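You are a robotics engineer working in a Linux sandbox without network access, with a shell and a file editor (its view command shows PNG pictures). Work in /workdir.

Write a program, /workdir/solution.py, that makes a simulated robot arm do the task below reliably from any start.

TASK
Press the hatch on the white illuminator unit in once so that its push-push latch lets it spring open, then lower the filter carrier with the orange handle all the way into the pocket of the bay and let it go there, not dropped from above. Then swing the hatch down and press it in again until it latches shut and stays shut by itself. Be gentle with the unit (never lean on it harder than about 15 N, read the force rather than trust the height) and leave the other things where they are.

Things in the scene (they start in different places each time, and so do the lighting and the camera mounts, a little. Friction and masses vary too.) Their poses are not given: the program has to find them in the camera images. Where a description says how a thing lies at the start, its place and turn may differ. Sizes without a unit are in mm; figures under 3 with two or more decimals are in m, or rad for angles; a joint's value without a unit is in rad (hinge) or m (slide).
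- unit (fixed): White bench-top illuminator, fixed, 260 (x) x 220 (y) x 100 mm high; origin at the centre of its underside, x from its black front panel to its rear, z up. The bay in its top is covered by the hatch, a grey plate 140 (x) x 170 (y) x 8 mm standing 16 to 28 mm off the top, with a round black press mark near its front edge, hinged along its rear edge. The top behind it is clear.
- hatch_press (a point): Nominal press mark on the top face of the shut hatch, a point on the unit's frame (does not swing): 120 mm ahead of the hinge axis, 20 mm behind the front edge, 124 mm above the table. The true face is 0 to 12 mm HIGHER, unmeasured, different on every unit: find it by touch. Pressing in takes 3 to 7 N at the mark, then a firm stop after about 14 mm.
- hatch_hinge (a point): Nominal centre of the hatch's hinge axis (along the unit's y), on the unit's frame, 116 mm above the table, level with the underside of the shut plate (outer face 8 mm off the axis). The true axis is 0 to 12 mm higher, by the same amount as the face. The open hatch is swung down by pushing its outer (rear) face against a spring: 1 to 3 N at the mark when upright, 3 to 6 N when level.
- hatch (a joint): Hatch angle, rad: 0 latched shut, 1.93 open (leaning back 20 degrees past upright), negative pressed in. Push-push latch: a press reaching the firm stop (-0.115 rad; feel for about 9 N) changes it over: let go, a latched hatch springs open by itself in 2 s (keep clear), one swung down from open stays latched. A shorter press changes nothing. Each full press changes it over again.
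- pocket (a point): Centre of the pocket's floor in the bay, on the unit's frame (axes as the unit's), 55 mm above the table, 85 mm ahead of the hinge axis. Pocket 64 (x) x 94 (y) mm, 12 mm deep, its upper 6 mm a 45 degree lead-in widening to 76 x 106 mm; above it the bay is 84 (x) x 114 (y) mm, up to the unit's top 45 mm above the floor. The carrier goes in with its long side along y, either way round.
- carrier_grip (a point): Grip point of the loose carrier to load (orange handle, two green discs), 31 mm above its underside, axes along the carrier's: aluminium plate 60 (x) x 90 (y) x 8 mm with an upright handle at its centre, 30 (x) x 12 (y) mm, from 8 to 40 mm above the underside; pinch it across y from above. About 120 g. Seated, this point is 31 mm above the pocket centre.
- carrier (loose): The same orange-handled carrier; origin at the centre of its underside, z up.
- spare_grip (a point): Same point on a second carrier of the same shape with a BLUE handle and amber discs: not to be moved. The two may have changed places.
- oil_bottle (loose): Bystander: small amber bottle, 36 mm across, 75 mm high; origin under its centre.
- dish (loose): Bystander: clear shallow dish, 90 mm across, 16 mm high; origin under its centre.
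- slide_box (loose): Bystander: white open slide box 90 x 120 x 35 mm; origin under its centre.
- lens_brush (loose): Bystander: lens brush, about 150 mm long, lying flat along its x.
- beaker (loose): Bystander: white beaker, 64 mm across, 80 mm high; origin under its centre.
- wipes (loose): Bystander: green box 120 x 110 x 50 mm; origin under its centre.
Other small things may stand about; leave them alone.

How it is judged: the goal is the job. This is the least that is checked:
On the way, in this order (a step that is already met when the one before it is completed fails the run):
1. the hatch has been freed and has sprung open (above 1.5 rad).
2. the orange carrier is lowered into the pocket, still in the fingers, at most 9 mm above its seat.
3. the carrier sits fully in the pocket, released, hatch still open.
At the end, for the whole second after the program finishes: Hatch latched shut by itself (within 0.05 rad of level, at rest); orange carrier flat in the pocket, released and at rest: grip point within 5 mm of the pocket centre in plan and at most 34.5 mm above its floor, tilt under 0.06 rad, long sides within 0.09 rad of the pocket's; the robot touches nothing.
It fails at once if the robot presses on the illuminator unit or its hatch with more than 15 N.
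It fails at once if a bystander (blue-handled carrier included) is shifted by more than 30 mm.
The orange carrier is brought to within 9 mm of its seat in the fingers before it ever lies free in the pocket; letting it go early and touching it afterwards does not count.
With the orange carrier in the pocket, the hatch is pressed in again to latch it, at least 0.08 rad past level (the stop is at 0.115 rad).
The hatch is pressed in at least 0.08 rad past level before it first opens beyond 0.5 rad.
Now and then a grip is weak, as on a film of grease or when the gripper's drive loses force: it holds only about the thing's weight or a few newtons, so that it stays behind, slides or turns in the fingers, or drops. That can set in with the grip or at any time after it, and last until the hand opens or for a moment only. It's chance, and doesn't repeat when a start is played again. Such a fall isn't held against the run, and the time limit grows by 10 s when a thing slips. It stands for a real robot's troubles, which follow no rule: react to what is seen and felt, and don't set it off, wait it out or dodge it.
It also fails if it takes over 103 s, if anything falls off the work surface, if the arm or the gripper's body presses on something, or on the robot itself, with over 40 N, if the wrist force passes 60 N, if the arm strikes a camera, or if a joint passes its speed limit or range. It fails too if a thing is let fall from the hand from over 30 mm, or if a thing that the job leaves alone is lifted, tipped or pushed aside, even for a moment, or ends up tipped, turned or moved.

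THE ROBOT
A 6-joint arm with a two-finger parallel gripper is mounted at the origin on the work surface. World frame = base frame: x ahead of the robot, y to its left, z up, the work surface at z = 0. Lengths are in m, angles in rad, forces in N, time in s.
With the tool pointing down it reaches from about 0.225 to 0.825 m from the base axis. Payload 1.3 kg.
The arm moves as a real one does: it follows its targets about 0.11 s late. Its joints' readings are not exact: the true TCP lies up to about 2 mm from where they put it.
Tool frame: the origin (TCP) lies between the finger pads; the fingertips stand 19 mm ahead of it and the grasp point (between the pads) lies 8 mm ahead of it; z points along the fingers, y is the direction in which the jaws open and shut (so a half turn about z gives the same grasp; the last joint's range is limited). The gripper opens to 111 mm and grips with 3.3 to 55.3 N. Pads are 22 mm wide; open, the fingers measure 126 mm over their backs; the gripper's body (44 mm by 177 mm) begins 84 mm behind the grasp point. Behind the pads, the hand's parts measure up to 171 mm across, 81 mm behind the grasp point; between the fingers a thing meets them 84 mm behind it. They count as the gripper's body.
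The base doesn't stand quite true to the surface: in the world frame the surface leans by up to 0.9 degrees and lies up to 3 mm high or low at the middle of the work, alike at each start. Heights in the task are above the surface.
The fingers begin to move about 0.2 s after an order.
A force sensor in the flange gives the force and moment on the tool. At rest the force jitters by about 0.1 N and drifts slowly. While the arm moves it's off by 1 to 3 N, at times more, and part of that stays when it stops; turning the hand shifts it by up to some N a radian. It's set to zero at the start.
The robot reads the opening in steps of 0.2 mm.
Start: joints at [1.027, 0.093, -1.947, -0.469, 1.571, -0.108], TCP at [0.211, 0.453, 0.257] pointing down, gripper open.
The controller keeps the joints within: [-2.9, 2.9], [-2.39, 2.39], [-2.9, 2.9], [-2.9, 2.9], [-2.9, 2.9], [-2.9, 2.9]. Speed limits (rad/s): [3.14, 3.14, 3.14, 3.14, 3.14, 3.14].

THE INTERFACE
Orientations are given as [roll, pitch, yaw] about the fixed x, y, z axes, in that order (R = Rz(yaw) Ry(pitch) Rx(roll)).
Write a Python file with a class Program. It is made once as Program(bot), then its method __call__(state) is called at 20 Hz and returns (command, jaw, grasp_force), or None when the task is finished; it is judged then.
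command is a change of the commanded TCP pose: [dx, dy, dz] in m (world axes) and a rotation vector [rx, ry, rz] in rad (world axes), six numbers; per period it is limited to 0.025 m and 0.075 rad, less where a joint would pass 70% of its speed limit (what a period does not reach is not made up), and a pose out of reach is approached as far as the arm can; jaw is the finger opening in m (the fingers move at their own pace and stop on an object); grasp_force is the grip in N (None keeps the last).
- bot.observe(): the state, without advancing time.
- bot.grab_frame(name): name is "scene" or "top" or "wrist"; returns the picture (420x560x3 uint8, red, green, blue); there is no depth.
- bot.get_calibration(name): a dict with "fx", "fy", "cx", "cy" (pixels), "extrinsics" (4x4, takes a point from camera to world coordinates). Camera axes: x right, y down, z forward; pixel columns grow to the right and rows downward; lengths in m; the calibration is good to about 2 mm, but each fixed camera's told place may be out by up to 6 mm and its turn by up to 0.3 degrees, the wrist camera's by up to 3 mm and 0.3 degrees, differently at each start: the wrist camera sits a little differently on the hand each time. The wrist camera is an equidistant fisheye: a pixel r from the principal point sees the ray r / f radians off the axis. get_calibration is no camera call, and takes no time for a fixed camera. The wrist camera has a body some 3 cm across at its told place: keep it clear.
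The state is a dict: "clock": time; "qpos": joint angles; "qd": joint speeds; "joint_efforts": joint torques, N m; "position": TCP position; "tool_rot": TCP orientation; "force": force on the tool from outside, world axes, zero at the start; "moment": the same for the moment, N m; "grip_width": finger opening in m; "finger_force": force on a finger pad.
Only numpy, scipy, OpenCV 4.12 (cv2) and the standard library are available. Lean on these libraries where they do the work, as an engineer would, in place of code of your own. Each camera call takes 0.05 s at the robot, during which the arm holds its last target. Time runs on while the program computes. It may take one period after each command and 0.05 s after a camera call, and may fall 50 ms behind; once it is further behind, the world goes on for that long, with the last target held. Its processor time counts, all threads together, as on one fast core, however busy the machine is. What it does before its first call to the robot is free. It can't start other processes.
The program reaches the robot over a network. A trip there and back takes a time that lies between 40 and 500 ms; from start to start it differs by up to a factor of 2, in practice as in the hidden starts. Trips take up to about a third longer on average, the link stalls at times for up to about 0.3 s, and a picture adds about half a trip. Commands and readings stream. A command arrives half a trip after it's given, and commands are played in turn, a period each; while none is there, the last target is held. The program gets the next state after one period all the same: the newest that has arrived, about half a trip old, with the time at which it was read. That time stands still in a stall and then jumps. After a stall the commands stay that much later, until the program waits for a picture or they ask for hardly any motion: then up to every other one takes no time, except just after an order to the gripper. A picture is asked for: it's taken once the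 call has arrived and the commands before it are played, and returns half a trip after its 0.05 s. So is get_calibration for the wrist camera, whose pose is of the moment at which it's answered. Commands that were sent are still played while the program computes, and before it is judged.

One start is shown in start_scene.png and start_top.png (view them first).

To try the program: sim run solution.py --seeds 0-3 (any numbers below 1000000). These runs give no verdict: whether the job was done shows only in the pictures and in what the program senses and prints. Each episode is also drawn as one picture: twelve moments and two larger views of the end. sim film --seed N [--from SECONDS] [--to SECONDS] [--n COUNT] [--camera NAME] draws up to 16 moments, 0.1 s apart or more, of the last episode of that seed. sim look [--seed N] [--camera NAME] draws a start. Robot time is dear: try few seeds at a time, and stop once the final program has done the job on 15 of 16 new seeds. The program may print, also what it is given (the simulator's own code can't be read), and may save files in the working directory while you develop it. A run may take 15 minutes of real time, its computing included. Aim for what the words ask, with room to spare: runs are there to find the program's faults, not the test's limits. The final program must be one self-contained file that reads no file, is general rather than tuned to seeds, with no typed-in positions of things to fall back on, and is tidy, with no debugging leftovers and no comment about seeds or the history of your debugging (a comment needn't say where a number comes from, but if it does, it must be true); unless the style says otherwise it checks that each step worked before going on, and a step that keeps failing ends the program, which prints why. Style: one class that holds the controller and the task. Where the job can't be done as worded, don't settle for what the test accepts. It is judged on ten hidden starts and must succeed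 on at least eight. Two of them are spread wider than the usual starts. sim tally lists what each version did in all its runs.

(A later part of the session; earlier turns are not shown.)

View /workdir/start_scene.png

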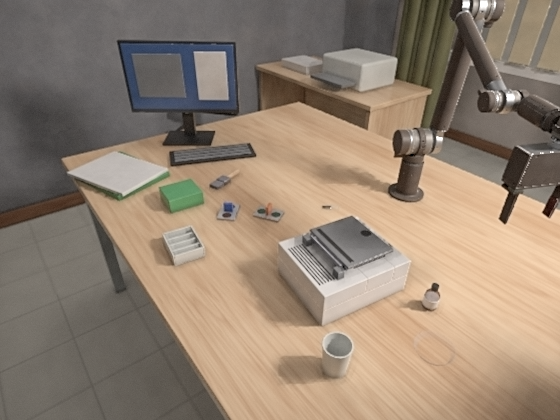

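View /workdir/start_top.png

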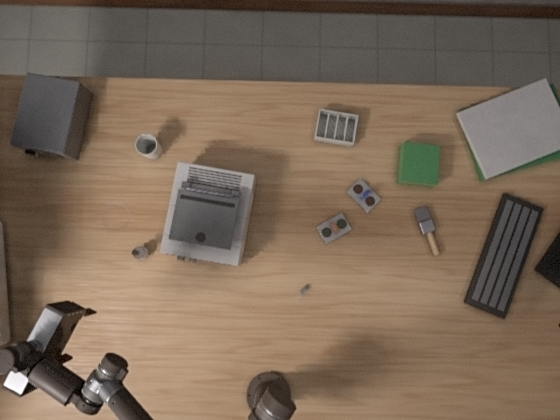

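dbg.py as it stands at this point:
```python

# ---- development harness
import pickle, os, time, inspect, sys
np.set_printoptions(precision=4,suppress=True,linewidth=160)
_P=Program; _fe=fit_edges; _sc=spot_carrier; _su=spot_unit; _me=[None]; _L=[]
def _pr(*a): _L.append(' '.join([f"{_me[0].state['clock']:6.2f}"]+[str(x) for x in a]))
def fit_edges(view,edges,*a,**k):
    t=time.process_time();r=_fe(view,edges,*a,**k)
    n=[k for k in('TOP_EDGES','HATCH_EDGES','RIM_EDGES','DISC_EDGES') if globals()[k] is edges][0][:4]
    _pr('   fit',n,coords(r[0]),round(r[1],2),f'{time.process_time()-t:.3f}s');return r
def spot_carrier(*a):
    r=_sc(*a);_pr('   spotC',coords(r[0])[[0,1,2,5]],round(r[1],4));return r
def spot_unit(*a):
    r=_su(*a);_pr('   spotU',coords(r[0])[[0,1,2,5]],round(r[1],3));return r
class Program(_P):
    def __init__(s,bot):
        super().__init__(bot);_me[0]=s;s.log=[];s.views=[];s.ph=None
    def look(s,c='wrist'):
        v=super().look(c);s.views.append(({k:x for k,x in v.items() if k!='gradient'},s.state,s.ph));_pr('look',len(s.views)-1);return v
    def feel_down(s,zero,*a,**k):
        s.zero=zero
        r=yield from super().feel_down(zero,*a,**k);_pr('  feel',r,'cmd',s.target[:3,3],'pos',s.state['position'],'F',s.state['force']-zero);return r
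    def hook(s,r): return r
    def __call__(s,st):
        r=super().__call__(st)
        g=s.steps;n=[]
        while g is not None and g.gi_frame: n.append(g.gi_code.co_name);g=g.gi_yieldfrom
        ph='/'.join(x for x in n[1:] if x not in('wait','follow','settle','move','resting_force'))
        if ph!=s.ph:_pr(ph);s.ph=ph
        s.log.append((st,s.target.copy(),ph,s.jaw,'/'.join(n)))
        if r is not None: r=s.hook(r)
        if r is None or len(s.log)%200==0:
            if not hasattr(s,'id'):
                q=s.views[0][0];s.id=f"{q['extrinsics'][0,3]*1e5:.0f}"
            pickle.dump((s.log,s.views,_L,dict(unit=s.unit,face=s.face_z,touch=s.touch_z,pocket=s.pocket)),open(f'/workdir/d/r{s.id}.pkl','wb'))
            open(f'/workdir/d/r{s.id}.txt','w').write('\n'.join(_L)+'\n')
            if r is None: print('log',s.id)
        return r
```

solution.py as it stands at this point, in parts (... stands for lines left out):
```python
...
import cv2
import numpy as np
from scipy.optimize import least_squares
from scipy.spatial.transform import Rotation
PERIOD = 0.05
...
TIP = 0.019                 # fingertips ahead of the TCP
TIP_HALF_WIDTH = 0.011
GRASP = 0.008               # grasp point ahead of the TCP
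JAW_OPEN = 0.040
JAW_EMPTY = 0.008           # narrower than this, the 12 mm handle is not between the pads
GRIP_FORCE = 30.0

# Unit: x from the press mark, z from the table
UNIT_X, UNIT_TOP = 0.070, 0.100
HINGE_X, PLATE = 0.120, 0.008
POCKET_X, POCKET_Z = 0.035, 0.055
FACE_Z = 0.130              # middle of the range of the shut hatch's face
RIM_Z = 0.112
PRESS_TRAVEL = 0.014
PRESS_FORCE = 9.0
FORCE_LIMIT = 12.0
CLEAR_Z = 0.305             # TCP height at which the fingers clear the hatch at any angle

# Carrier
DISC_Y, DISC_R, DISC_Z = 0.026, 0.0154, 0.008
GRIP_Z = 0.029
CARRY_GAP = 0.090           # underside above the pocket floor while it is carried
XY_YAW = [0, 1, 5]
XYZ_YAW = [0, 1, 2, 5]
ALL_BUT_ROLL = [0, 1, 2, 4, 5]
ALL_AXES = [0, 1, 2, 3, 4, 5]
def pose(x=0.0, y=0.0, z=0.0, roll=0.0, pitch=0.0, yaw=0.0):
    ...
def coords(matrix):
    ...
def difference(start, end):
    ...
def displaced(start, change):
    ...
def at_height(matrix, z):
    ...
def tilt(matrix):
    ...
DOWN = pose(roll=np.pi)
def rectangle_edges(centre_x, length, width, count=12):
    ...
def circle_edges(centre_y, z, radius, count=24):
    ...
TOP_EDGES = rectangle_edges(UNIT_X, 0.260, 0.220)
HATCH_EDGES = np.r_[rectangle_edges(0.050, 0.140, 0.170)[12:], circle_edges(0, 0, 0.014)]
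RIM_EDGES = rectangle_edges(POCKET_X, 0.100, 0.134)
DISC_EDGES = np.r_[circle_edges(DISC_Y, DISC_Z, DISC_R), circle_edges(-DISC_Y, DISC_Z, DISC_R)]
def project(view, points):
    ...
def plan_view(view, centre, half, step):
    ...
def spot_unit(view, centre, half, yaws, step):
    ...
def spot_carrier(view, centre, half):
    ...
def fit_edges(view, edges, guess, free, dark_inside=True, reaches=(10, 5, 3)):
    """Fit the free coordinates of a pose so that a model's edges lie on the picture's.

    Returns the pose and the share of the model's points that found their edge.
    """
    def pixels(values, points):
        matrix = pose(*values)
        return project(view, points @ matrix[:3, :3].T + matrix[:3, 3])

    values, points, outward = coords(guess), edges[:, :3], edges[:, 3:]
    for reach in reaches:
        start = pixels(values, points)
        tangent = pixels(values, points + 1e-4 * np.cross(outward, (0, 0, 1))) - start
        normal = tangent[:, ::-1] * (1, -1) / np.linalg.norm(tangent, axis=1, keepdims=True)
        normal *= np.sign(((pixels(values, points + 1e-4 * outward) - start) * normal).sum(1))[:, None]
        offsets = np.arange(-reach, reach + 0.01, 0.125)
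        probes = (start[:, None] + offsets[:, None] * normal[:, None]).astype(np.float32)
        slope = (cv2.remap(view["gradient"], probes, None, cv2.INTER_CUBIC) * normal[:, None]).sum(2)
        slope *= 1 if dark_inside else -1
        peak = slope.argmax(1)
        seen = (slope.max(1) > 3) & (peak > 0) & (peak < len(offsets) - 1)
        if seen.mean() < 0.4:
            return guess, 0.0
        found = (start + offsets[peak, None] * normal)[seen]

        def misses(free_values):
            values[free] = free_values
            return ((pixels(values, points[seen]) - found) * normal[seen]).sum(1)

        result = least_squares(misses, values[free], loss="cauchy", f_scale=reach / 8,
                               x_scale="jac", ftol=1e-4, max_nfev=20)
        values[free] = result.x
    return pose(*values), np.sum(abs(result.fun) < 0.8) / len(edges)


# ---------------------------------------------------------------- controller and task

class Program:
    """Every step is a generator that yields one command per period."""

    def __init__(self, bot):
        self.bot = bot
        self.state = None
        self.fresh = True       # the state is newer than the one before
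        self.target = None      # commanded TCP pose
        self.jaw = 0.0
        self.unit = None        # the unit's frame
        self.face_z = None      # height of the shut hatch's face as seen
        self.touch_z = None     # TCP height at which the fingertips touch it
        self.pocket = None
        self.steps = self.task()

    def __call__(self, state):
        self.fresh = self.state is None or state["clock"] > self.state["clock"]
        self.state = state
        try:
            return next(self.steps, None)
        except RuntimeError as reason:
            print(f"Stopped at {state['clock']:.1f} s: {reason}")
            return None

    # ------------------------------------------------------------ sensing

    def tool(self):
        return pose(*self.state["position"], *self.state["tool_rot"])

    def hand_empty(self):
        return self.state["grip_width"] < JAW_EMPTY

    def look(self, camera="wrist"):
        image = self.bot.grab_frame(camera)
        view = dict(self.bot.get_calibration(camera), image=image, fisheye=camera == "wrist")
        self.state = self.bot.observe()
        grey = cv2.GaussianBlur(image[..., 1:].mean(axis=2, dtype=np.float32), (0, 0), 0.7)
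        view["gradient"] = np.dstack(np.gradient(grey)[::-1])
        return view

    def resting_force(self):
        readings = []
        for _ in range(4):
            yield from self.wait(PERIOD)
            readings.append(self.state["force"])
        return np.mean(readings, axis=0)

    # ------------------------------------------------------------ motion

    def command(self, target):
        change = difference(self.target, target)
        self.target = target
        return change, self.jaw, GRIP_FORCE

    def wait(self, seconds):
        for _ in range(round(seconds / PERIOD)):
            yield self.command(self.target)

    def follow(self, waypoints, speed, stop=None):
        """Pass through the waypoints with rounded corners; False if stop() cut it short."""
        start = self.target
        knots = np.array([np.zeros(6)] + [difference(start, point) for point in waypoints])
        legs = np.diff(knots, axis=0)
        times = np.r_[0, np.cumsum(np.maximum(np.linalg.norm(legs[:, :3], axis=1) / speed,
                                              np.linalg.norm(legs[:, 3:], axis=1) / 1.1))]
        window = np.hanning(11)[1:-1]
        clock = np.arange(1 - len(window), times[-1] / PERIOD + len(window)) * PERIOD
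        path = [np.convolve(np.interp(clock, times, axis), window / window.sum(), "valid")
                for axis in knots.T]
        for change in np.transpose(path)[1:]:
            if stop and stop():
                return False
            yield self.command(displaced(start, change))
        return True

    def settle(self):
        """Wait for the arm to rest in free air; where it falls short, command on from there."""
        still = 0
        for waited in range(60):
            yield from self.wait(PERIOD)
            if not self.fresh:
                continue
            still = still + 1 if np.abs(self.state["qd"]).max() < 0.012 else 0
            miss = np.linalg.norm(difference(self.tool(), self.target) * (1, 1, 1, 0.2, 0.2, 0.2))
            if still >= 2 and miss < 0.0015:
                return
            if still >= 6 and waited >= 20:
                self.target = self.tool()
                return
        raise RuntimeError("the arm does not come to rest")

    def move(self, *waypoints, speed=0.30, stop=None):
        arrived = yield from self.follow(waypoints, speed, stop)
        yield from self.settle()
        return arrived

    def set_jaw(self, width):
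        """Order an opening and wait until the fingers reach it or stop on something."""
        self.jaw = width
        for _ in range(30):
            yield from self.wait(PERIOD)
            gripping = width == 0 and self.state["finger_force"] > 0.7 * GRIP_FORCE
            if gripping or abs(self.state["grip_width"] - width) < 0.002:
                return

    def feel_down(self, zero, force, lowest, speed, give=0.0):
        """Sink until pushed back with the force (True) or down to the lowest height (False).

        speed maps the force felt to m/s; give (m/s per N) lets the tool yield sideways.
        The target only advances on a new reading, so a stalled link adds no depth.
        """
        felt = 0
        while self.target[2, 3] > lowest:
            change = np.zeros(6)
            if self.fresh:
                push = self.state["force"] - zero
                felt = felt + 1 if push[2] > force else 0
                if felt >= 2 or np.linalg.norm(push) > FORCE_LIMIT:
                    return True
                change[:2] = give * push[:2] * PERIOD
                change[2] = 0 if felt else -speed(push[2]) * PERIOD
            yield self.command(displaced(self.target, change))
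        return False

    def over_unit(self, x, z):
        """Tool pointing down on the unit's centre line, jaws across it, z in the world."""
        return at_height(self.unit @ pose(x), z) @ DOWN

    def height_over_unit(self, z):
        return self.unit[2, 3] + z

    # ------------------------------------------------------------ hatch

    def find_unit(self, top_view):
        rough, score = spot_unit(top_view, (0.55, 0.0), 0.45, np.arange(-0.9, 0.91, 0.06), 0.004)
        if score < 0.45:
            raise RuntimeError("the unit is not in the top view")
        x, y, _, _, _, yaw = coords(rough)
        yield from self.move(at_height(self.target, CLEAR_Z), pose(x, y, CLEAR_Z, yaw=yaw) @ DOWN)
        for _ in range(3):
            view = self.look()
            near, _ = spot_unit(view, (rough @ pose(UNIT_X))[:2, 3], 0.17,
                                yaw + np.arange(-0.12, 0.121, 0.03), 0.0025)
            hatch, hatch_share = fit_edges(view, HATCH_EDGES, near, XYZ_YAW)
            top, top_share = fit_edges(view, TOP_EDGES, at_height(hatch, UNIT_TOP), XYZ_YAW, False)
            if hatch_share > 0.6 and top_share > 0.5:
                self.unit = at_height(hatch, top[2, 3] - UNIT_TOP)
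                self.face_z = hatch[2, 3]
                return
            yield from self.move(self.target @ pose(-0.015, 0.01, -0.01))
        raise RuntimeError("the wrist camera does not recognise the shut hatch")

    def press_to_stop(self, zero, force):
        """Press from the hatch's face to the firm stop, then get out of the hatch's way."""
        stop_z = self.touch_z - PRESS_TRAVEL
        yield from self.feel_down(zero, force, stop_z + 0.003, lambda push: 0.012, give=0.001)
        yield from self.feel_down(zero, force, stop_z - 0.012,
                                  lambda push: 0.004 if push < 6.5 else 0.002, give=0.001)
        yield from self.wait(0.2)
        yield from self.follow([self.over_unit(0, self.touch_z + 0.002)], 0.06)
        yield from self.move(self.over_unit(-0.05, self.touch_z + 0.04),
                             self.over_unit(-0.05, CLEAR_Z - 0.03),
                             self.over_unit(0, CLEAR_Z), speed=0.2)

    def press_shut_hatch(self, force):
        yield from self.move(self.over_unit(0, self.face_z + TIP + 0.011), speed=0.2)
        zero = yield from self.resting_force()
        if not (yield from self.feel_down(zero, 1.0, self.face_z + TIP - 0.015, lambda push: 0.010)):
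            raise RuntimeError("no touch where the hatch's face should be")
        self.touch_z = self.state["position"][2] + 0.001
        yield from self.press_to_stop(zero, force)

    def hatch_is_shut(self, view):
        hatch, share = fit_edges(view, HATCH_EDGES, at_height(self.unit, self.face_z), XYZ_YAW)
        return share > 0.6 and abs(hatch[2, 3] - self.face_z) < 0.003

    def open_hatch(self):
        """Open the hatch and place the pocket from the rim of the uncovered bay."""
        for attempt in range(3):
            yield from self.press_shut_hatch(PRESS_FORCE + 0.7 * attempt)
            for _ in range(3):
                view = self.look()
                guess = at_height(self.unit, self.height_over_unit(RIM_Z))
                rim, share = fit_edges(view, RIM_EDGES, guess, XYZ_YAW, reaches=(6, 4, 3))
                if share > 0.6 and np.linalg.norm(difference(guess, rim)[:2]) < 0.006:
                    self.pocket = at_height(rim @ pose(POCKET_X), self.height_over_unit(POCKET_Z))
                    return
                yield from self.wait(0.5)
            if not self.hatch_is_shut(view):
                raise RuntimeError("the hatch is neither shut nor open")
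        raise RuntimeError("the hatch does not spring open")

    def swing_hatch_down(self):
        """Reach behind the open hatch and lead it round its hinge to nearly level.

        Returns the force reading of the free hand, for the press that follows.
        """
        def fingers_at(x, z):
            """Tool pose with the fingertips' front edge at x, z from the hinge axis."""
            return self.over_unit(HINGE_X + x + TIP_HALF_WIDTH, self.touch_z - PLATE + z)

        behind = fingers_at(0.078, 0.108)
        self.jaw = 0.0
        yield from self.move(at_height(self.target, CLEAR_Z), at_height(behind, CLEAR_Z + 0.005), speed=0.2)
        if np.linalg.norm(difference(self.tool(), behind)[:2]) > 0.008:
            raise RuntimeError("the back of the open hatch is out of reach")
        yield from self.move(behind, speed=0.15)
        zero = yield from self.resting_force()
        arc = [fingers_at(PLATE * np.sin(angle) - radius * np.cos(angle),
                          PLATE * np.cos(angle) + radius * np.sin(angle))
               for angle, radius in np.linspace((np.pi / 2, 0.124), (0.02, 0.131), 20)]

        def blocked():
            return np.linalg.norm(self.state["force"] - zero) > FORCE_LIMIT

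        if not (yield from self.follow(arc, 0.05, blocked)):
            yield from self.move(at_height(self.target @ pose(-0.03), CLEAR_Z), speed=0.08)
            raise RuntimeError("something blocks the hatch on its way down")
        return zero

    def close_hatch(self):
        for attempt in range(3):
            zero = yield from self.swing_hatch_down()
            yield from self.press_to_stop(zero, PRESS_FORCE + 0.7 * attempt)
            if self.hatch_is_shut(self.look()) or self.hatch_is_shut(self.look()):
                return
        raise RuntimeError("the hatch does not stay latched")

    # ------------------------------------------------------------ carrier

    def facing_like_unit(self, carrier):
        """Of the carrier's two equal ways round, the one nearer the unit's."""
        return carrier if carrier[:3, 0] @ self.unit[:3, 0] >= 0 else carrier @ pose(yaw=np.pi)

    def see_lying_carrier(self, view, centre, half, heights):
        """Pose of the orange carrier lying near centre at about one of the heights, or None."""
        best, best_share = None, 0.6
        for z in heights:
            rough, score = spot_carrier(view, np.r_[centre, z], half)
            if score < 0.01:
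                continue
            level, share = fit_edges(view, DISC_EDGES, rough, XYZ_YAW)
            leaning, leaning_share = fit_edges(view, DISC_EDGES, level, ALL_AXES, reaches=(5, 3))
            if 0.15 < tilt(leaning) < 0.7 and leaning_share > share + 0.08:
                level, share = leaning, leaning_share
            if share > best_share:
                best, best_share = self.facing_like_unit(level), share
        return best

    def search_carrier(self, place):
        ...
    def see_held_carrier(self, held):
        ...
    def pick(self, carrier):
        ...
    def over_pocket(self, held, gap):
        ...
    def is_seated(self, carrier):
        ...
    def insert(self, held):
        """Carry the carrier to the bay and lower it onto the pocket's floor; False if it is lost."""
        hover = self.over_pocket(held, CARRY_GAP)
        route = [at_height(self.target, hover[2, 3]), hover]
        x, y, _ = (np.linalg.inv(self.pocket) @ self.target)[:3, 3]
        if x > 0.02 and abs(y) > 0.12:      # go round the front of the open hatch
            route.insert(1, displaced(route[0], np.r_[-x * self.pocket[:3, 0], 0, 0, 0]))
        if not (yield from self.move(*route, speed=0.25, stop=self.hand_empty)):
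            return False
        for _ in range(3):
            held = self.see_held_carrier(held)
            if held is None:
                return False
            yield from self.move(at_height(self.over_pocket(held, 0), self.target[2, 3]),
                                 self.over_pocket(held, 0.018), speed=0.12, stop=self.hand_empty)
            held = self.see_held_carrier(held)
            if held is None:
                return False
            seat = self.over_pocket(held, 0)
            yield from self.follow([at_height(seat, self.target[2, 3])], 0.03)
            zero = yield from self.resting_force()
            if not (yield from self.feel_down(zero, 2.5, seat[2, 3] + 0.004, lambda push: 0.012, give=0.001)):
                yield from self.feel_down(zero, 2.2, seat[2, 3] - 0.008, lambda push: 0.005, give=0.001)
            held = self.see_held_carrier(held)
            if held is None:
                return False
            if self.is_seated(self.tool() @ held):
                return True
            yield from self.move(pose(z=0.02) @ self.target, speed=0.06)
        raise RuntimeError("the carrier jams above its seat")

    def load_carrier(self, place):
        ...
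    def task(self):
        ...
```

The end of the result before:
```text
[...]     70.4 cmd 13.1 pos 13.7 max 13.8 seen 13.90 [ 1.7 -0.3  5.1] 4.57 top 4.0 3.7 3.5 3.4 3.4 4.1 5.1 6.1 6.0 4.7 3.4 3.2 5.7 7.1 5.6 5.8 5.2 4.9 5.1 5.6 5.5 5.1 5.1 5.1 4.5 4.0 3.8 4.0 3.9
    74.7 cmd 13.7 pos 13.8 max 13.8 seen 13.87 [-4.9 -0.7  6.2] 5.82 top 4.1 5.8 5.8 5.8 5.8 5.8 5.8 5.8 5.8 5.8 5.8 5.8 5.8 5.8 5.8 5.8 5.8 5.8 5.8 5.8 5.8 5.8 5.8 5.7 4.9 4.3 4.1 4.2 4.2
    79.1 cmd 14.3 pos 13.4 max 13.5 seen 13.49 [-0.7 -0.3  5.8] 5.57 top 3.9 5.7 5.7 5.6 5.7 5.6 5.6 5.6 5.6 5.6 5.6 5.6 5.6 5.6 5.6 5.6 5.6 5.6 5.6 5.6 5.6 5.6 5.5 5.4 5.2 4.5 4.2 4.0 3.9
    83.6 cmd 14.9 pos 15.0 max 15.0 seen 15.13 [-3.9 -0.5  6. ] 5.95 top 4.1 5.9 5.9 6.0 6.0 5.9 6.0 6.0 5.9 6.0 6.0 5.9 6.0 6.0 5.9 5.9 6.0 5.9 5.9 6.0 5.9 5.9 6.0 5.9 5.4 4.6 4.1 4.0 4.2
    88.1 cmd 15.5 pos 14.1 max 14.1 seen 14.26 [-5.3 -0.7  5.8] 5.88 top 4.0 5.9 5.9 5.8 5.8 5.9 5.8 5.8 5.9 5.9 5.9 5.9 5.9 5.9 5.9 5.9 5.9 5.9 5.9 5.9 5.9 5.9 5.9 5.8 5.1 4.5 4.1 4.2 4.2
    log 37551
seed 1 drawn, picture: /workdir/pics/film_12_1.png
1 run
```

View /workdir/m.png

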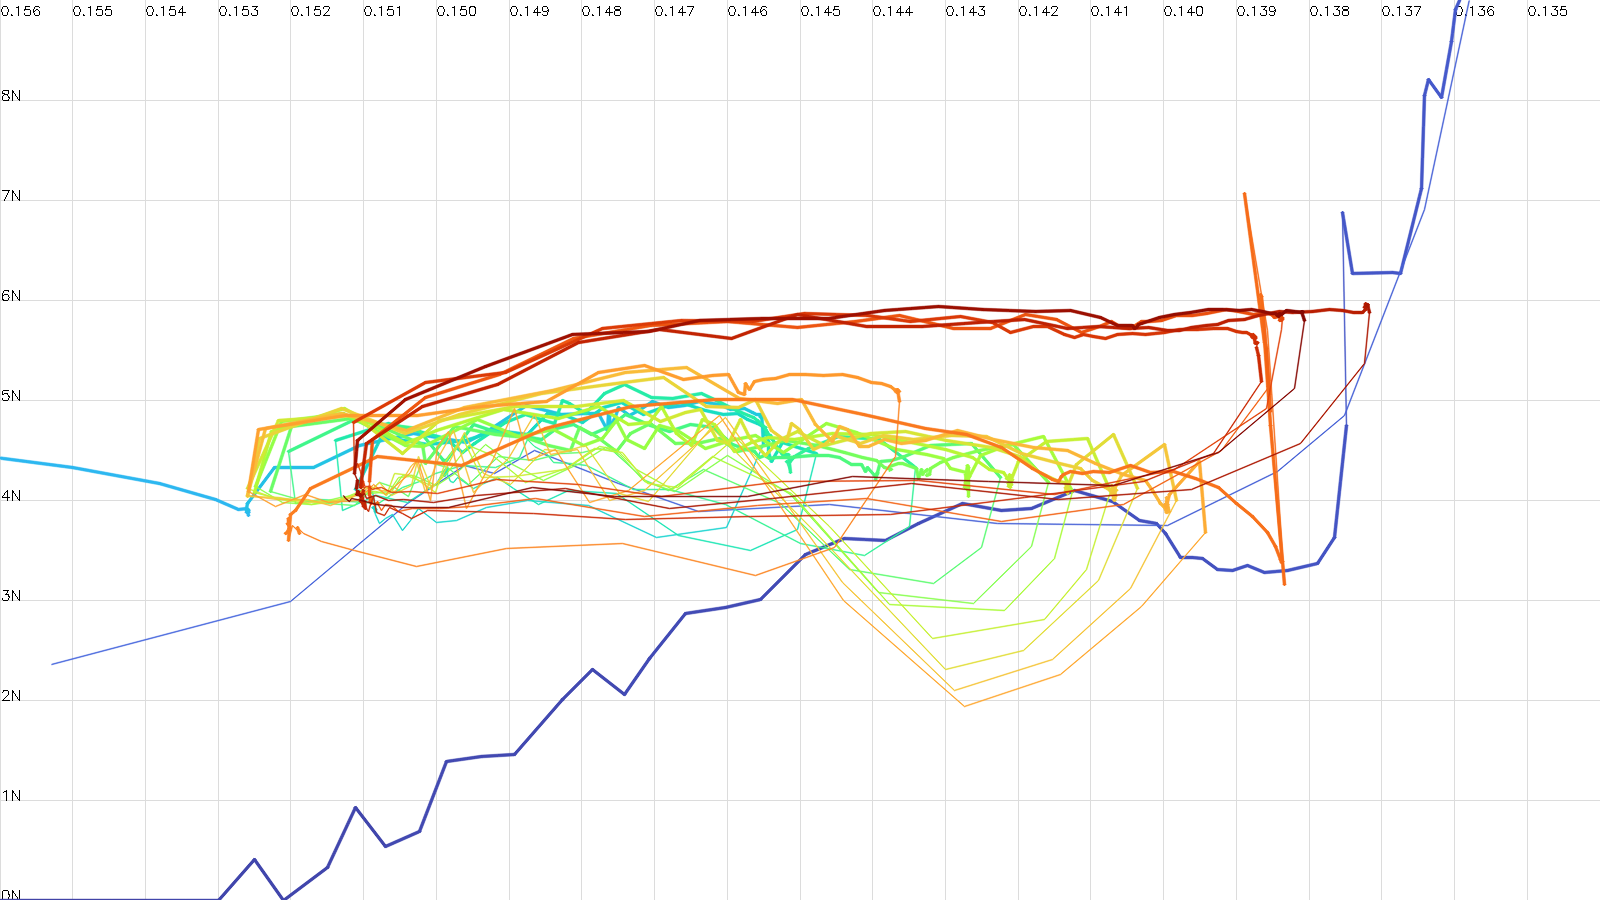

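```bash
cd /workdir; cat > ex6.py <<'E'

_Q=Program
TR=eval(open('/workdir/tr.txt').read())
class Program(_Q):
    def line(s,z,v):
        while abs(s.target[2,3]-z)>1e-7:
            yield s.command(pose(z=np.clip(z-s.target[2,3],-v*PERIOD,v*PERIOD))@s.target)
    def pulse(s,zero,d,v,dwell,vo,tag=''):
        n=len(s.log)
        yield from s.line(s.z0-d*1e-3,v);yield from s.wait(dwell);yield from s.line(s.z0+.006,vo);yield from s.wait(.9)
        L=[l[0] for l in s.log[n:]];D=np.array([s.z0-l['position'][2] for l in L])*1e3;l=s.state['finger_force']<.5
        k=np.where(D>10)[0]
        print(f"{s.state['clock']:.0f}",tag,d,v,dwell,vo,'LATCHED' if l else 'open   ',f"F {max(np.linalg.norm(l['force']-zero) for l in L):.1f}",'|',' '.join(f"{D[i]:.1f}({2*L[i]['finger_force']:.1f})" for i in k[:14]))
        return l
    def task(s):
        s.target=s.tool()
        yield from s.find_unit(s.look('top'))
        yield from s.move(s.over_unit(0,s.face_z+.032));zero=yield from s.resting_force()
        yield from s.feel_down(zero,9,.12,lambda p:.008 if p<3 else .003)
        yield from s.wait(.3)
        s.z0=s.touch_z=s.state['position'][2]+.0164;print(s.z0,s.state['force']-zero,s.target[2,3])
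        yield from s.line(s.z0+.006,.05)
        def at(a): return s.over_unit(HINGE_X+PLATE*np.sin(a)-.131*np.cos(a)+TIP_HALF_WIDTH,s.z0-PLATE+PLATE*np.cos(a)+.131*np.sin(a))
        l=False
        for t in TR:
            if l:
                l=yield from s.pulse(zero,17.5,.02,.3,.05,'  reopen')
            yield from s.follow([at(a) for a in np.linspace(.1,1.35,10)],.11);yield from s.wait(.2)
            yield from s.follow([at(a) for a in np.linspace(1.35,.12,10)],.09)
            l=yield from s.pulse(zero,*t)
            if s.state['clock']>93:break
E
echo "[(15,.04,0,.12),(17,.04,0,.12),(19,.04,0,.12),(14,.04,0,.12),(18,.04,.6,.05),(13,.04,0,.12),(16,.04,0,.12),(18,.04,0,.12),(18,.07,.6,.05),(20,.04,0,.12),(12,.04,0,.12)]" > tr.txt
cat solution.py dbg.py ex6.py > dev.py; sim run dev.py --seeds 1
```

```text
seed 1: ran (83.93 s)
  peaks (forces smoothed over 0.04 s; joint_speed as a share of its limit): {'wrist_N': 17.22, 'joint_speed': 0.28}
  printed:
    0.15188442826492046 [-8.8649  0.2307 10.1318] 0.13399805382988966
    18  15 0.04 0 0.12 open    F 8.0 | 11.8(6.7) 13.7(6.7) 15.1(7.5) 14.6(5.9) 13.5(3.6)
    24  17 0.04 0 0.12 open    F 11.7 | 10.0(6.6) 12.0(6.7) 13.9(6.8) 15.7(9.7) 16.5(11.0) 16.1(10.2) 14.2(4.7) 10.4(2.7)
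    31  19 0.04 0 0.12 open    F 16.2 | 10.0(6.6) 12.0(6.7) 13.9(6.8) 15.7(9.8) 17.0(13.0) 17.9(15.3) 17.3(14.0) 15.3(7.8) 11.9(3.0)
    37  14 0.04 0 0.12 open    F 8.5 | 12.0(6.7) 13.7(6.2) 13.3(4.9) 11.7(3.2)
    44  18 0.04 0.6 0.05 open    F 16.7 | 10.0(6.6) 12.0(6.7) 13.9(6.8) 15.7(9.8) 16.6(11.8) 17.0(13.4) 17.0(14.0) 17.0(13.8) 17.1(13.3) 17.0(13.9) 17.0(13.7) 17.0(13.5) 17.0(13.8) 17.0(13.7)
    50  13 0.04 0 0.12 open    F 7.6 | 10.8(6.6) 12.3(6.5) 13.1(5.1) 12.2(4.0)
    57  16 0.04 0 0.12 open    F 8.8 | 11.0(6.7) 12.6(6.7) 14.8(6.9) 15.3(7.7) 14.7(5.4) 11.8(2.8)
    63  18 0.04 0 0.12 open    F 13.4 | 11.0(6.7) 12.7(6.7) 14.6(6.8) 16.3(11.4) 16.8(11.5) 16.0(9.4) 13.1(3.8)
    70  18 0.07 0.6 0.05 open    F 17.0 | 12.0(7.2) 15.2(8.2) 16.8(12.4) 17.4(13.4) 17.6(15.1) 17.5(15.4) 17.6(14.6) 17.6(15.0) 17.6(15.2) 17.6(14.7) 17.6(15.0) 17.6(15.3) 17.6(14.8) 17.6(14.8)
    76  20 0.04 0 0.12 open    F 18.1 | 11.1(6.7) 13.0(6.7) 15.0(7.4) 16.4(11.6) 17.8(15.1) 18.0(15.7) 17.1(13.1) 14.3(4.6) 10.6(2.6)
    82  12 0.04 0 0.12 open    F 8.5 | 10.7(6.6) 11.8(5.2) 11.1(4.4)
    log 37551
seed 1 drawn, picture: /workdir/pics/film_13_1.png
1 run
```

```bash
cd /workdir; python3 - <<'E'
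s=open('ex6.py').read()
s=s.replace("[at(a) for a in np.linspace(.1,1.35,10)],.11);yield from s.wait(.2)","[at(a) for a in np.linspace(.1,1.57,10)]+[s.over_unit(HINGE_X+.085,s.z0+.104)],.12);yield from s.wait(.5)")
s=s.replace("np.linspace(1.35,.12,10)],.09","np.linspace(1.57,.12,10)],.09").replace("17.5,.02,.3","17,.02,.3").replace(">93",">91")
open('ex6.py','w').write(s)
E
echo "[(15,.04,0,.12),(17,.04,0,.12),(14,.04,0,.12),(16,.04,0,.12),(16.5,.04,.6,.05),(13,.04,0,.12),(16.5,.07,.6,.05),(16,.02,0,.12),(12,.04,0,.12)]" > tr.txt
cat solution.py dbg.py ex6.py > dev.py; sim run dev.py --seeds 1
```

```text
seed 1: ran (101.53 s, 0.07 s of it while the program computed)
  peaks (forces smoothed over 0.04 s; joint_speed as a share of its limit): {'wrist_N': 13.39, 'joint_speed': 0.28}
  printed:
    0.15188442826492046 [-8.8649  0.2307 10.1318] 0.13399805382988966
    20  15 0.04 0 0.12 LATCHED F 8.1 | 10.6(6.1) 12.6(6.1) 14.0(5.1) 13.6(3.8) 12.7(2.3)
    23   reopen 17 0.02 0.3 0.05 open    F 8.4 | 10.5(4.7) 11.7(4.8) 12.8(4.8) 13.9(4.8) 14.8(6.5) 15.1(7.1) 15.3(8.0) 15.2(8.5) 15.2(8.7) 15.2(8.4) 15.2(8.2) 15.3(8.0) 15.1(7.3) 13.9(5.5)
    31  17 0.04 0 0.12 LATCHED F 9.3 | 10.6(6.1) 12.6(6.1) 14.6(6.1) 15.6(8.6) 15.2(7.0) 13.5(3.5) 10.7(2.5)
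    34   reopen 17 0.02 0.3 0.05 open    F 9.1 | 10.7(4.6) 11.8(4.8) 12.8(4.9) 13.9(4.8) 14.7(6.2) 15.1(7.2) 15.2(8.0) 15.2(8.3) 15.2(8.7) 15.2(8.6) 15.2(8.2) 15.3(8.0) 15.1(7.3) 14.2(5.0)
    42  14 0.04 0 0.12 open    F 7.9 | 11.5(6.2) 12.4(4.4) 11.8(3.0) 10.1(1.0)
    51  16 0.04 0 0.12 LATCHED F 8.2 | 11.5(6.1) 13.1(6.1) 14.2(4.5) 13.4(3.3) 11.7(1.7)
    53   reopen 17 0.02 0.3 0.05 open    F 8.7 | 10.1(4.8) 11.2(4.8) 12.3(4.8) 13.3(4.8) 14.4(5.6) 14.9(7.0) 15.3(7.6) 15.2(8.1) 15.2(8.6) 15.2(8.6) 15.2(8.5) 15.2(8.2) 15.3(7.9) 14.6(5.9)
    63  16.5 0.04 0.6 0.05 open    F 13.0 | 11.6(6.2) 13.6(6.1) 15.3(8.1) 15.6(8.8) 15.9(10.0) 15.8(10.0) 15.9(10.5) 15.8(10.4) 15.8(10.7) 15.8(10.3) 15.9(9.8) 15.9(9.7) 15.9(10.0) 15.8(10.5)
    71  13 0.04 0 0.12 open    F 8.6 | 11.1(6.0) 11.9(4.1) 11.2(2.7)
    80  16.5 0.07 0.6 0.05 open    F 12.8 | 10.7(7.1) 13.8(6.7) 15.3(8.3) 15.6(8.5) 15.9(9.3) 15.8(10.1) 15.8(10.3) 15.8(9.9) 15.8(10.4) 15.8(9.8) 15.9(9.1) 15.8(9.6) 15.8(10.3) 15.8(9.8)
    89  16 0.02 0 0.12 LATCHED F 8.3 | 11.0(5.6) 12.0(5.5) 13.0(5.5) 14.0(5.5) 14.9(6.8) 14.8(6.2) 14.2(3.8) 11.4(2.1)
    92   reopen 17 0.02 0.3 0.05 open    F 8.9 | 10.1(4.8) 11.2(4.9) 12.2(5.0) 13.3(5.0) 14.4(5.6) 14.9(6.9) 15.2(7.5) 15.3(8.1) 15.3(8.3) 15.2(8.6) 15.2(8.8) 15.2(8.2) 15.3(7.9) 14.7(5.8)
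    100  12 0.04 0 0.12 open    F 7.9 | 10.4(4.5)
    log 37551
seed 1 drawn, picture: /workdir/pics/film_14_1.png
1 run
```

```bash
cd /workdir; python3 - <<'E'
s=open('solution.py').read()
a=s.index("    def press_to_stop(");b=s.index("    def hatch_is_shut(")
s=s[:a]+'''    def leave_hatch(self):
        """Back off forwards, out of the way of a hatch that springs open, and up to look."""
        level_z = self.stop_z + PRESS_TRAVEL
        yield from self.move(self.over_unit(-0.05, level_z + 0.04),
                             self.over_unit(-0.05, CLEAR_Z - 0.03),
                             self.over_unit(0, CLEAR_Z), speed=0.2)

    def press_shut_hatch(self, force):
        """Find the face by touch, press on until the firm stop is felt, and let go."""
        yield from self.move(self.over_unit(0, self.face_z + TIP + 0.012), speed=0.2)
        zero = yield from self.resting_force()
        if not (yield from self.feel_down(zero, 1.0, self.face_z + TIP - 0.015, lambda push: 0.010)):
            raise RuntimeError("no touch where the hatch's face should be")
        touch_z = self.state["position"][2]
        yield from self.feel_down(zero, force, touch_z - 0.008, lambda push: 0.012, give=0.001)
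        stopped = yield from self.feel_down(zero, force, touch_z - 0.026,
                                            lambda push: 0.004 if push < 6.5 else 0.002, give=0.001)
        self.stop_z = self.state["position"][2]
        yield from self.wait(0.2)
        yield from self.follow([self.over_unit(0, self.stop_z + PRESS_TRAVEL)], 0.06)
        yield from self.leave_hatch()
        if not stopped:
            raise RuntimeError("the hatch's firm stop was not felt")

'''+s[b:]
a=s.index("    def swing_hatch_down(");b=s.index("    # ------------------------------------------------------------ carrier")
s=s[:a]+'''    def swing_hatch_down(self):
        """Reach behind the open hatch and lead it round its hinge to just short of level."""
        def fingers_at(x, z):
            """Tool pose with the fingertips' front edge at x, z from the hinge axis."""
            return self.over_unit(HINGE_X + x + TIP_HALF_WIDTH, self.stop_z + PRESS_TRAVEL - PLATE + z)

        behind = fingers_at(0.078, 0.108)
        self.jaw = 0.0
        yield from self.move(at_height(self.target, CLEAR_Z), at_height(behind, CLEAR_Z), speed=0.2)
        if np.linalg.norm(difference(self.tool(), behind)[:2]) > 0.008:
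            raise RuntimeError("the back of the open hatch is out of reach")
        yield from self.move(behind, speed=0.15)
        zero = yield from self.resting_force()
        arc = [fingers_at(PLATE * np.sin(angle) - radius * np.cos(angle),
                          PLATE * np.cos(angle) + radius * np.sin(angle))
               for angle, radius in np.linspace((np.pi / 2, 0.126), (0.12, 0.132), 20)]

        def blocked():
            return np.linalg.norm(self.state["force"] - zero) > FORCE_LIMIT

        if not (yield from self.follow(arc, 0.06, blocked)):
            yield from self.move(at_height(self.target @ pose(-0.03), CLEAR_Z), speed=0.08)
            raise RuntimeError("something blocks the hatch on its way down")

    def latching_stroke(self, bottom):
        """Press down to a height and straight back; returns the lowest height the TCP reached.

        Held at its stop for more than a moment, the latch runs on to 'released'. That is too
        quick to react to over the link, so the depth comes from the stop felt when opening.
        """
        steps = round((self.target[2, 3] - bottom) / (0.03 * PERIOD))
        heights = np.r_[np.linspace(self.target[2, 3], bottom, steps + 1)[1:],
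                        np.linspace(bottom, bottom + 0.021, 4)[1:], np.full(16, bottom + 0.021)]
        lowest = np.inf
        for z in heights:
            yield self.command(at_height(self.target, z))
            lowest = min(lowest, self.state["position"][2])
        return lowest

    def close_hatch(self):
        overtravel = 0.0005     # the lagging arm turns back about 1 mm short of its target
        for _ in range(4):
            yield from self.swing_hatch_down()
            lowest = yield from self.latching_stroke(self.stop_z - overtravel)
            yield from self.leave_hatch()
            if self.hatch_is_shut(self.look()) or self.hatch_is_shut(self.look()):
                return
            print("The hatch did not latch; closing it again.")
            overtravel = np.clip(overtravel + lowest - (self.stop_z + 0.001), -0.001, 0.002)
        raise RuntimeError("the hatch does not stay latched")

'''+s[b:]
s=s.replace("self.touch_z = None     # TCP height at which the fingertips touch it","self.stop_z = None      # TCP height at which its firm stop is felt")
s=s.replace("PRESS_TRAVEL = 0.014","PRESS_TRAVEL = 0.016        # TCP travel from level to PRESS_FORCE, with the give of arm and stop")
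s=s.replace("lambda push: 0.012, give=0.001)):","lambda push: 0.012)):").replace("lambda push: 0.005, give=0.001)","lambda push: 0.005)")
open('solution.py','w').write(s)
d=open('dbg.py').read().replace("touch=s.touch_z","touch=s.stop_z")
d=d.replace("    def hook(","""    def latching_stroke(s,b):
        n=len(s.log);r=yield from super().latching_stroke(b)
        L=[l[0] for l in s.log[n:]];D=np.array([s.stop_z+.016-l['position'][2] for l in L])*1e3
        print(f'stroke cmd {(s.stop_z+.016-b)*1e3:.1f}',' '.join(f"{D[i]:.1f}({2*L[i]['finger_force']:.1f})" for i in np.where(D>11)[0]),'| end',round(L[-1]['finger_force'],1),'stop-face',round((s.stop_z-s.face_z)*1e3,1))
        return r
    def is_seated(s,c):
        print('  seat',coords(np.linalg.inv(s.pocket)@c)*[1e3,1e3,1e3,1,1,1],'rim',[l for l in _L if 'RIM_' in l][-1].split('[')[1].split()[2],'top',round(s.unit[2,3]+.1,4),'face',round(s.face_z,4),'z',round(c[2,3],4));return super().is_seated(c)
    def hook(""")
open('dbg.py','w').write(d)
E
cat solution.py dbg.py > dev.py; sim run dev.py --seeds 2-5
```

```text
seed 2: ran (47.21 s, 0.15 s of it while the program computed)
  peaks (forces smoothed over 0.04 s; joint_speed as a share of its limit): {'wrist_N': 9.43, 'joint_speed': 0.26}
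  printed:
      seat [ 1.5834  0.8028  2.3637  0.0023 -0.0014  0.0062] rim 0.1069 top 0.0965 face 0.1274 z 0.0539
      seat [1.6684 0.8125 2.1473 0.     0.     0.0053] rim 0.1069 top 0.0965 face 0.1274 z 0.0537
    stroke cmd 16.5 12.1(5.6) 13.6(5.6) 15.0(7.2) 15.5(7.6) 14.7(4.9) 12.0(2.8) | end 0.0 stop-face 9.0
    Carrier seated and hatch latched at 45.9 s.
    log 38693
seed 3: ran (46.37 s, 0.16 s of it while the program computed)
  peaks (forces smoothed over 0.04 s; joint_speed as a share of its limit): {'wrist_N': 8.81, 'joint_speed': 0.38}
  printed:
      seat [ 1.5129  0.6545  2.3539  0.0021 -0.012   0.0084] rim 0.1098 top 0.0989 face 0.1296 z 0.0563
      seat [1.3353 1.0191 2.1427 0.     0.     0.0047] rim 0.1098 top 0.0989 face 0.1296 z 0.0561
    stroke cmd 16.5 11.1(5.9) 12.7(5.9) 14.2(6.0) 15.5(7.7) 15.2(5.8) 14.0(3.3) | end 0.0 stop-face 6.6
    Carrier seated and hatch latched at 45.0 s.
    log 39996
seed 4: ran (48.18 s, 0.15 s of it while the program computed)
  peaks (forces smoothed over 0.04 s; joint_speed as a share of its limit): {'wrist_N': 9.05, 'joint_speed': 0.38}
  printed:
      seat [ 0.955   0.489   1.2402  0.002  -0.0008  0.0063] rim 0.1059 top 0.0951 face 0.1214 z 0.0513
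      seat [0.7008 0.4815 1.7797 0.     0.     0.0003] rim 0.1059 top 0.0951 face 0.1214 z 0.0518
    stroke cmd 16.5 11.5(5.9) 13.0(5.9) 14.5(5.9) 14.9(5.6) 13.9(3.1) 11.1(1.4) | end 0.0 stop-face 10.5
    Carrier seated and hatch latched at 46.8 s.
    log 37656
seed 5: ran (46.74 s, 0.43 s of it while the program computed)
  peaks (forces smoothed over 0.04 s; joint_speed as a share of its limit): {'wrist_N': 9.39, 'joint_speed': 0.27}
  printed:
      seat [ 1.4236  0.7424  1.3811  0.002  -0.0083  0.0056] rim 0.1075 top 0.0973 face 0.1214 z 0.0537
      seat [1.2715 0.8638 1.0801 0.     0.     0.0026] rim 0.1075 top 0.0973 face 0.1214 z 0.0534
    stroke cmd 16.5 12.5(6.0) 14.0(6.0) 15.4(7.8) 15.0(5.7) 13.7(3.0) | end 0.0 stop-face 9.8
    Carrier seated and hatch latched at 45.4 s.
    log 38548
seed 2 drawn, picture: /workdir/pics/film_18_2.png
seed 3 drawn, picture: /workdir/pics/film_18_3.png
seed 4 drawn, picture: /workdir/pics/film_18_4.png
seed 5 drawn, picture: /workdir/pics/film_18_5.png
4 run
```

View /workdir/pics/film_18_4.png

```bash
cd /workdir; cat d/r37656.txt; for i in 38693 39996 38548; do grep -E "fit|feel " d/r$i.txt | grep -v "0\.[0-9]* *-\?0\.[0-9]* *-\?0\.[0-9]* zzz" | awk '{print}' | grep -E "HATC|TOP|RIM|feel"; echo; done
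```

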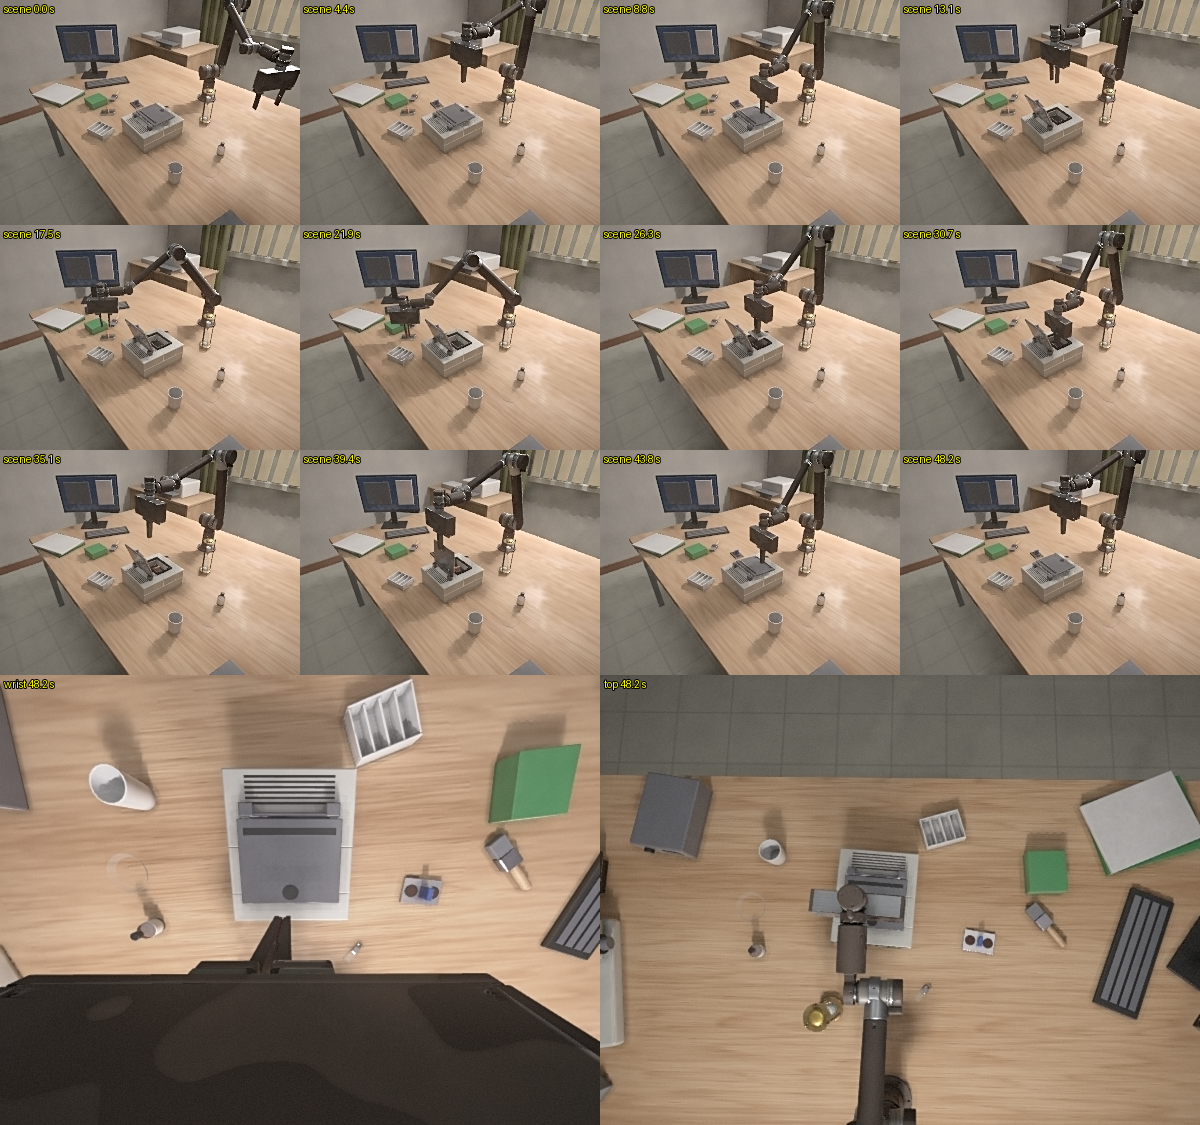

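```text
  0.17 look 0
  0.17    spotC [ 0.638  -0.3     0.      0.7854] 0.0921
  0.17    spotU [ 0.4808  0.0482  0.13   -0.06  ] 0.908
  0.17 find_unit
  3.90 look 1
  3.90    spotU [ 0.4843  0.048   0.13   -0.06  ] 0.824
  3.90    fit HATC [ 0.4843  0.0494  0.1214  0.      0.     -0.0698] 0.88 0.012s
  3.90    fit TOP_ [ 0.4833  0.05    0.0951  0.      0.     -0.0708] 0.96 0.004s
  3.90 open_hatch/press_shut_hatch
  5.90 open_hatch/press_shut_hatch/feel_down/feel_down
  6.90   feel True cmd [0.4843 0.0494 0.1434] pos [0.4843 0.0503 0.1451] F [-0.3958 -0.0558  1.5826]
  7.45   feel False cmd [0.4835 0.0493 0.1368] pos [0.4842 0.0502 0.14  ] F [-2.6294  0.0481  3.4781]
  9.25   feel True cmd [0.4835 0.0521 0.1306] pos [0.4841 0.0502 0.1319] F [-2.0923  1.2886  9.2869]
  9.25 open_hatch/press_shut_hatch
 10.15 open_hatch/press_shut_hatch/leave_hatch
 12.52 look 2
 12.52    fit RIM_ [ 0.4839  0.0497  0.1059  0.      0.     -0.0689] 1.0 0.012s
 12.52 load_carrier/search_carrier
 15.28 look 3
 15.28    spotC [ 0.64   -0.296  -0.0049  0.9163] 0.0984
 15.28    fit DISC [ 0.6409 -0.2974 -0.0091  0.      0.      0.8827] 1.0 0.008s
 15.28    fit DISC [ 0.6419 -0.2965 -0.0073 -0.0052 -0.1834  0.8854] 1.0 0.008s
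 15.28    spotC [ 0.644  -0.298   0.0501  0.9163] 0.0743
 15.28    fit DISC [ 0.6409 -0.2974 -0.0093  0.      0.      0.8833] 1.0 0.010s
 15.28    fit DISC [ 0.6419 -0.2964 -0.0073  0.0012 -0.1941  0.8838] 1.0 0.006s
 15.28    spotC [ 0.646  -0.302   0.1071  0.9163] 0.0399
 15.28    fit DISC [ 0.6409 -0.2974 -0.0092  0.      0.      0.8833] 1.0 0.012s
 15.28    fit DISC [ 0.6419 -0.2964 -0.0074 -0.003  -0.1882  0.8852] 1.0 0.008s
 15.28 load_carrier/pick
 18.20 look 4
 18.20    spotC [ 0.6409 -0.2974 -0.0091  0.9163] 0.069
 18.20    fit DISC [ 0.6412 -0.2993 -0.0061  0.      0.      0.883 ] 0.96 0.008s
 18.20    fit DISC [ 0.6413 -0.2992 -0.0059  0.0018 -0.013   0.8832] 0.96 0.006s
 20.85 load_carrier/pick/set_jaw
 21.40 load_carrier/pick
 22.86 look 5
 22.86    fit DISC [ 0.6418 -0.2996  0.0152  0.0006  0.0017  0.8857] 0.73 0.010s
 22.86 load_carrier/insert
 26.71 look 6
 26.71    fit DISC [ 0.5187  0.0473  0.1405  0.0004  0.0014 -0.0678] 0.77 0.008s
 28.41 look 7
 28.41    fit DISC [ 0.5189  0.0473  0.0682  0.0001  0.0072 -0.069 ] 0.75 0.008s
 29.06 load_carrier/insert/feel_down/feel_down
 30.26   feel False cmd [0.5193 0.0479 0.0892] pos [0.5193 0.048  0.0919] F [ 0.3664  0.5874 -0.1735]
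 31.06   feel True cmd [0.5193 0.0479 0.0855] pos [0.5204 0.0481 0.0877] F [-0.5392  0.315   3.1864]
 31.41 look 8
 31.41    fit DISC [ 0.5199  0.0477  0.0513  0.002  -0.0008 -0.0626] 0.73 0.009s
 31.41 load_carrier/set_jaw
 32.01 load_carrier
 33.62 look 9
 33.62    spotC [0.5202 0.0482 0.0501 0.    ] 0.0404
 33.62    fit DISC [ 0.5196  0.0477  0.0518  0.      0.     -0.0686] 0.96 0.012s
 33.62    fit DISC [ 0.5198  0.0477  0.0521  0.0012 -0.0214 -0.0683] 0.96 0.004s
 33.62 close_hatch/swing_hatch_down
 42.52 close_hatch/latching_stroke/latching_stroke
 44.52 close_hatch/leave_hatch
 46.83 look 10
 46.83    fit HATC [ 0.4843  0.0494  0.1211  0.      0.     -0.069 ] 0.88 0.008s
 46.83 
  3.73    fit HATC [ 0.4521  0.0721  0.1274  0.      0.     -0.2096] 0.92 0.008s
  3.73    fit TOP_ [ 0.4516  0.0722  0.0965  0.      0.     -0.209 ] 0.94 0.008s
  6.68   feel True cmd [0.4521 0.0721 0.1479] pos [0.452  0.073  0.1492] F [-0.967  -0.1752  1.2975]
  7.28   feel False cmd [0.4512 0.0721 0.1407] pos [0.4519 0.073  0.1436] F [-2.403   0.6429  4.1078]
  9.28   feel True cmd [0.4503 0.0754 0.1344] pos [0.4518 0.0732 0.1364] F [-1.2859  0.9144  9.1147]
 12.49    fit RIM_ [ 0.452   0.0726  0.1069  0.      0.     -0.2085] 0.94 0.012s
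 29.77   feel False cmd [0.4865 0.0664 0.0912] pos [0.4865 0.0665 0.0938] F [-0.5832  0.1087 -0.1814]
 30.48   feel True cmd [0.4865 0.0664 0.0879] pos [0.4875 0.0667 0.0901] F [-1.4927 -0.4466  4.5938]
 45.86    fit HATC [ 0.4521  0.0722  0.1273  0.      0.     -0.208 ] 0.97 0.011s

  3.58    fit HATC [ 0.4825  0.1341  0.1296  0.      0.     -0.125 ] 0.95 0.014s
  3.58    fit TOP_ [ 0.4816  0.1343  0.0989  0.      0.     -0.1247] 0.96 0.008s
  6.58   feel True cmd [0.4825 0.1341 0.1486] pos [0.4826 0.1347 0.1505] F [-0.6715  0.1009  1.824 ]
  7.12   feel False cmd [0.4818 0.134  0.142 ] pos [0.4823 0.1347 0.1449] F [-1.4782 -0.8306  3.2113]
  9.57   feel True cmd [0.4815 0.134  0.1343] pos [0.4823 0.1349 0.1362] F [-1.2595  0.0635  9.1791]
 12.68    fit RIM_ [ 0.4822  0.1343  0.1098  0.      0.     -0.125 ] 1.0 0.012s
 29.37   feel False cmd [0.5166 0.1306 0.0936] pos [0.5166 0.1307 0.0959] F [-0.0143  0.317   0.3888]
 30.02   feel True cmd [0.5166 0.1306 0.0906] pos [0.5175 0.1308 0.0925] F [-0.1178  0.0453  3.4972]
 45.02    fit HATC [ 0.4825  0.134   0.1295  0.      0.     -0.125 ] 0.95 0.008s

  3.63    fit HATC [ 0.4882  0.1307  0.1214  0.      0.     -0.1126] 0.82 0.012s
  3.63    fit TOP_ [ 0.4876  0.1313  0.0973  0.      0.     -0.1129] 0.96 0.008s
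  6.58   feel True cmd [0.4882 0.1307 0.1424] pos [0.4882 0.1318 0.1443] F [-0.5906 -0.084   1.6247]
  7.13   feel False cmd [0.4874 0.1305 0.1358] pos [0.488  0.1315 0.1391] F [-2.6138 -0.3673  3.5902]
  8.88   feel True cmd [0.4873 0.1335 0.1299] pos [0.488  0.1315 0.1312] F [-2.2666  1.7634  9.6596]
 12.33    fit RIM_ [ 0.4878  0.1315  0.1075  0.      0.     -0.1122] 1.0 0.008s
 29.02   feel False cmd [0.5224 0.129  0.0923] pos [0.5224 0.129  0.0947] F [ 0.0383  0.1151 -0.1626]
 29.92   feel True cmd [0.5224 0.129  0.088 ] pos [0.5233 0.1293 0.0899] F [-0.8823 -0.5031  3.6576]
 45.39    fit HATC [ 0.4883  0.1306  0.1215  0.      0.     -0.1115] 0.83 0.008s
```

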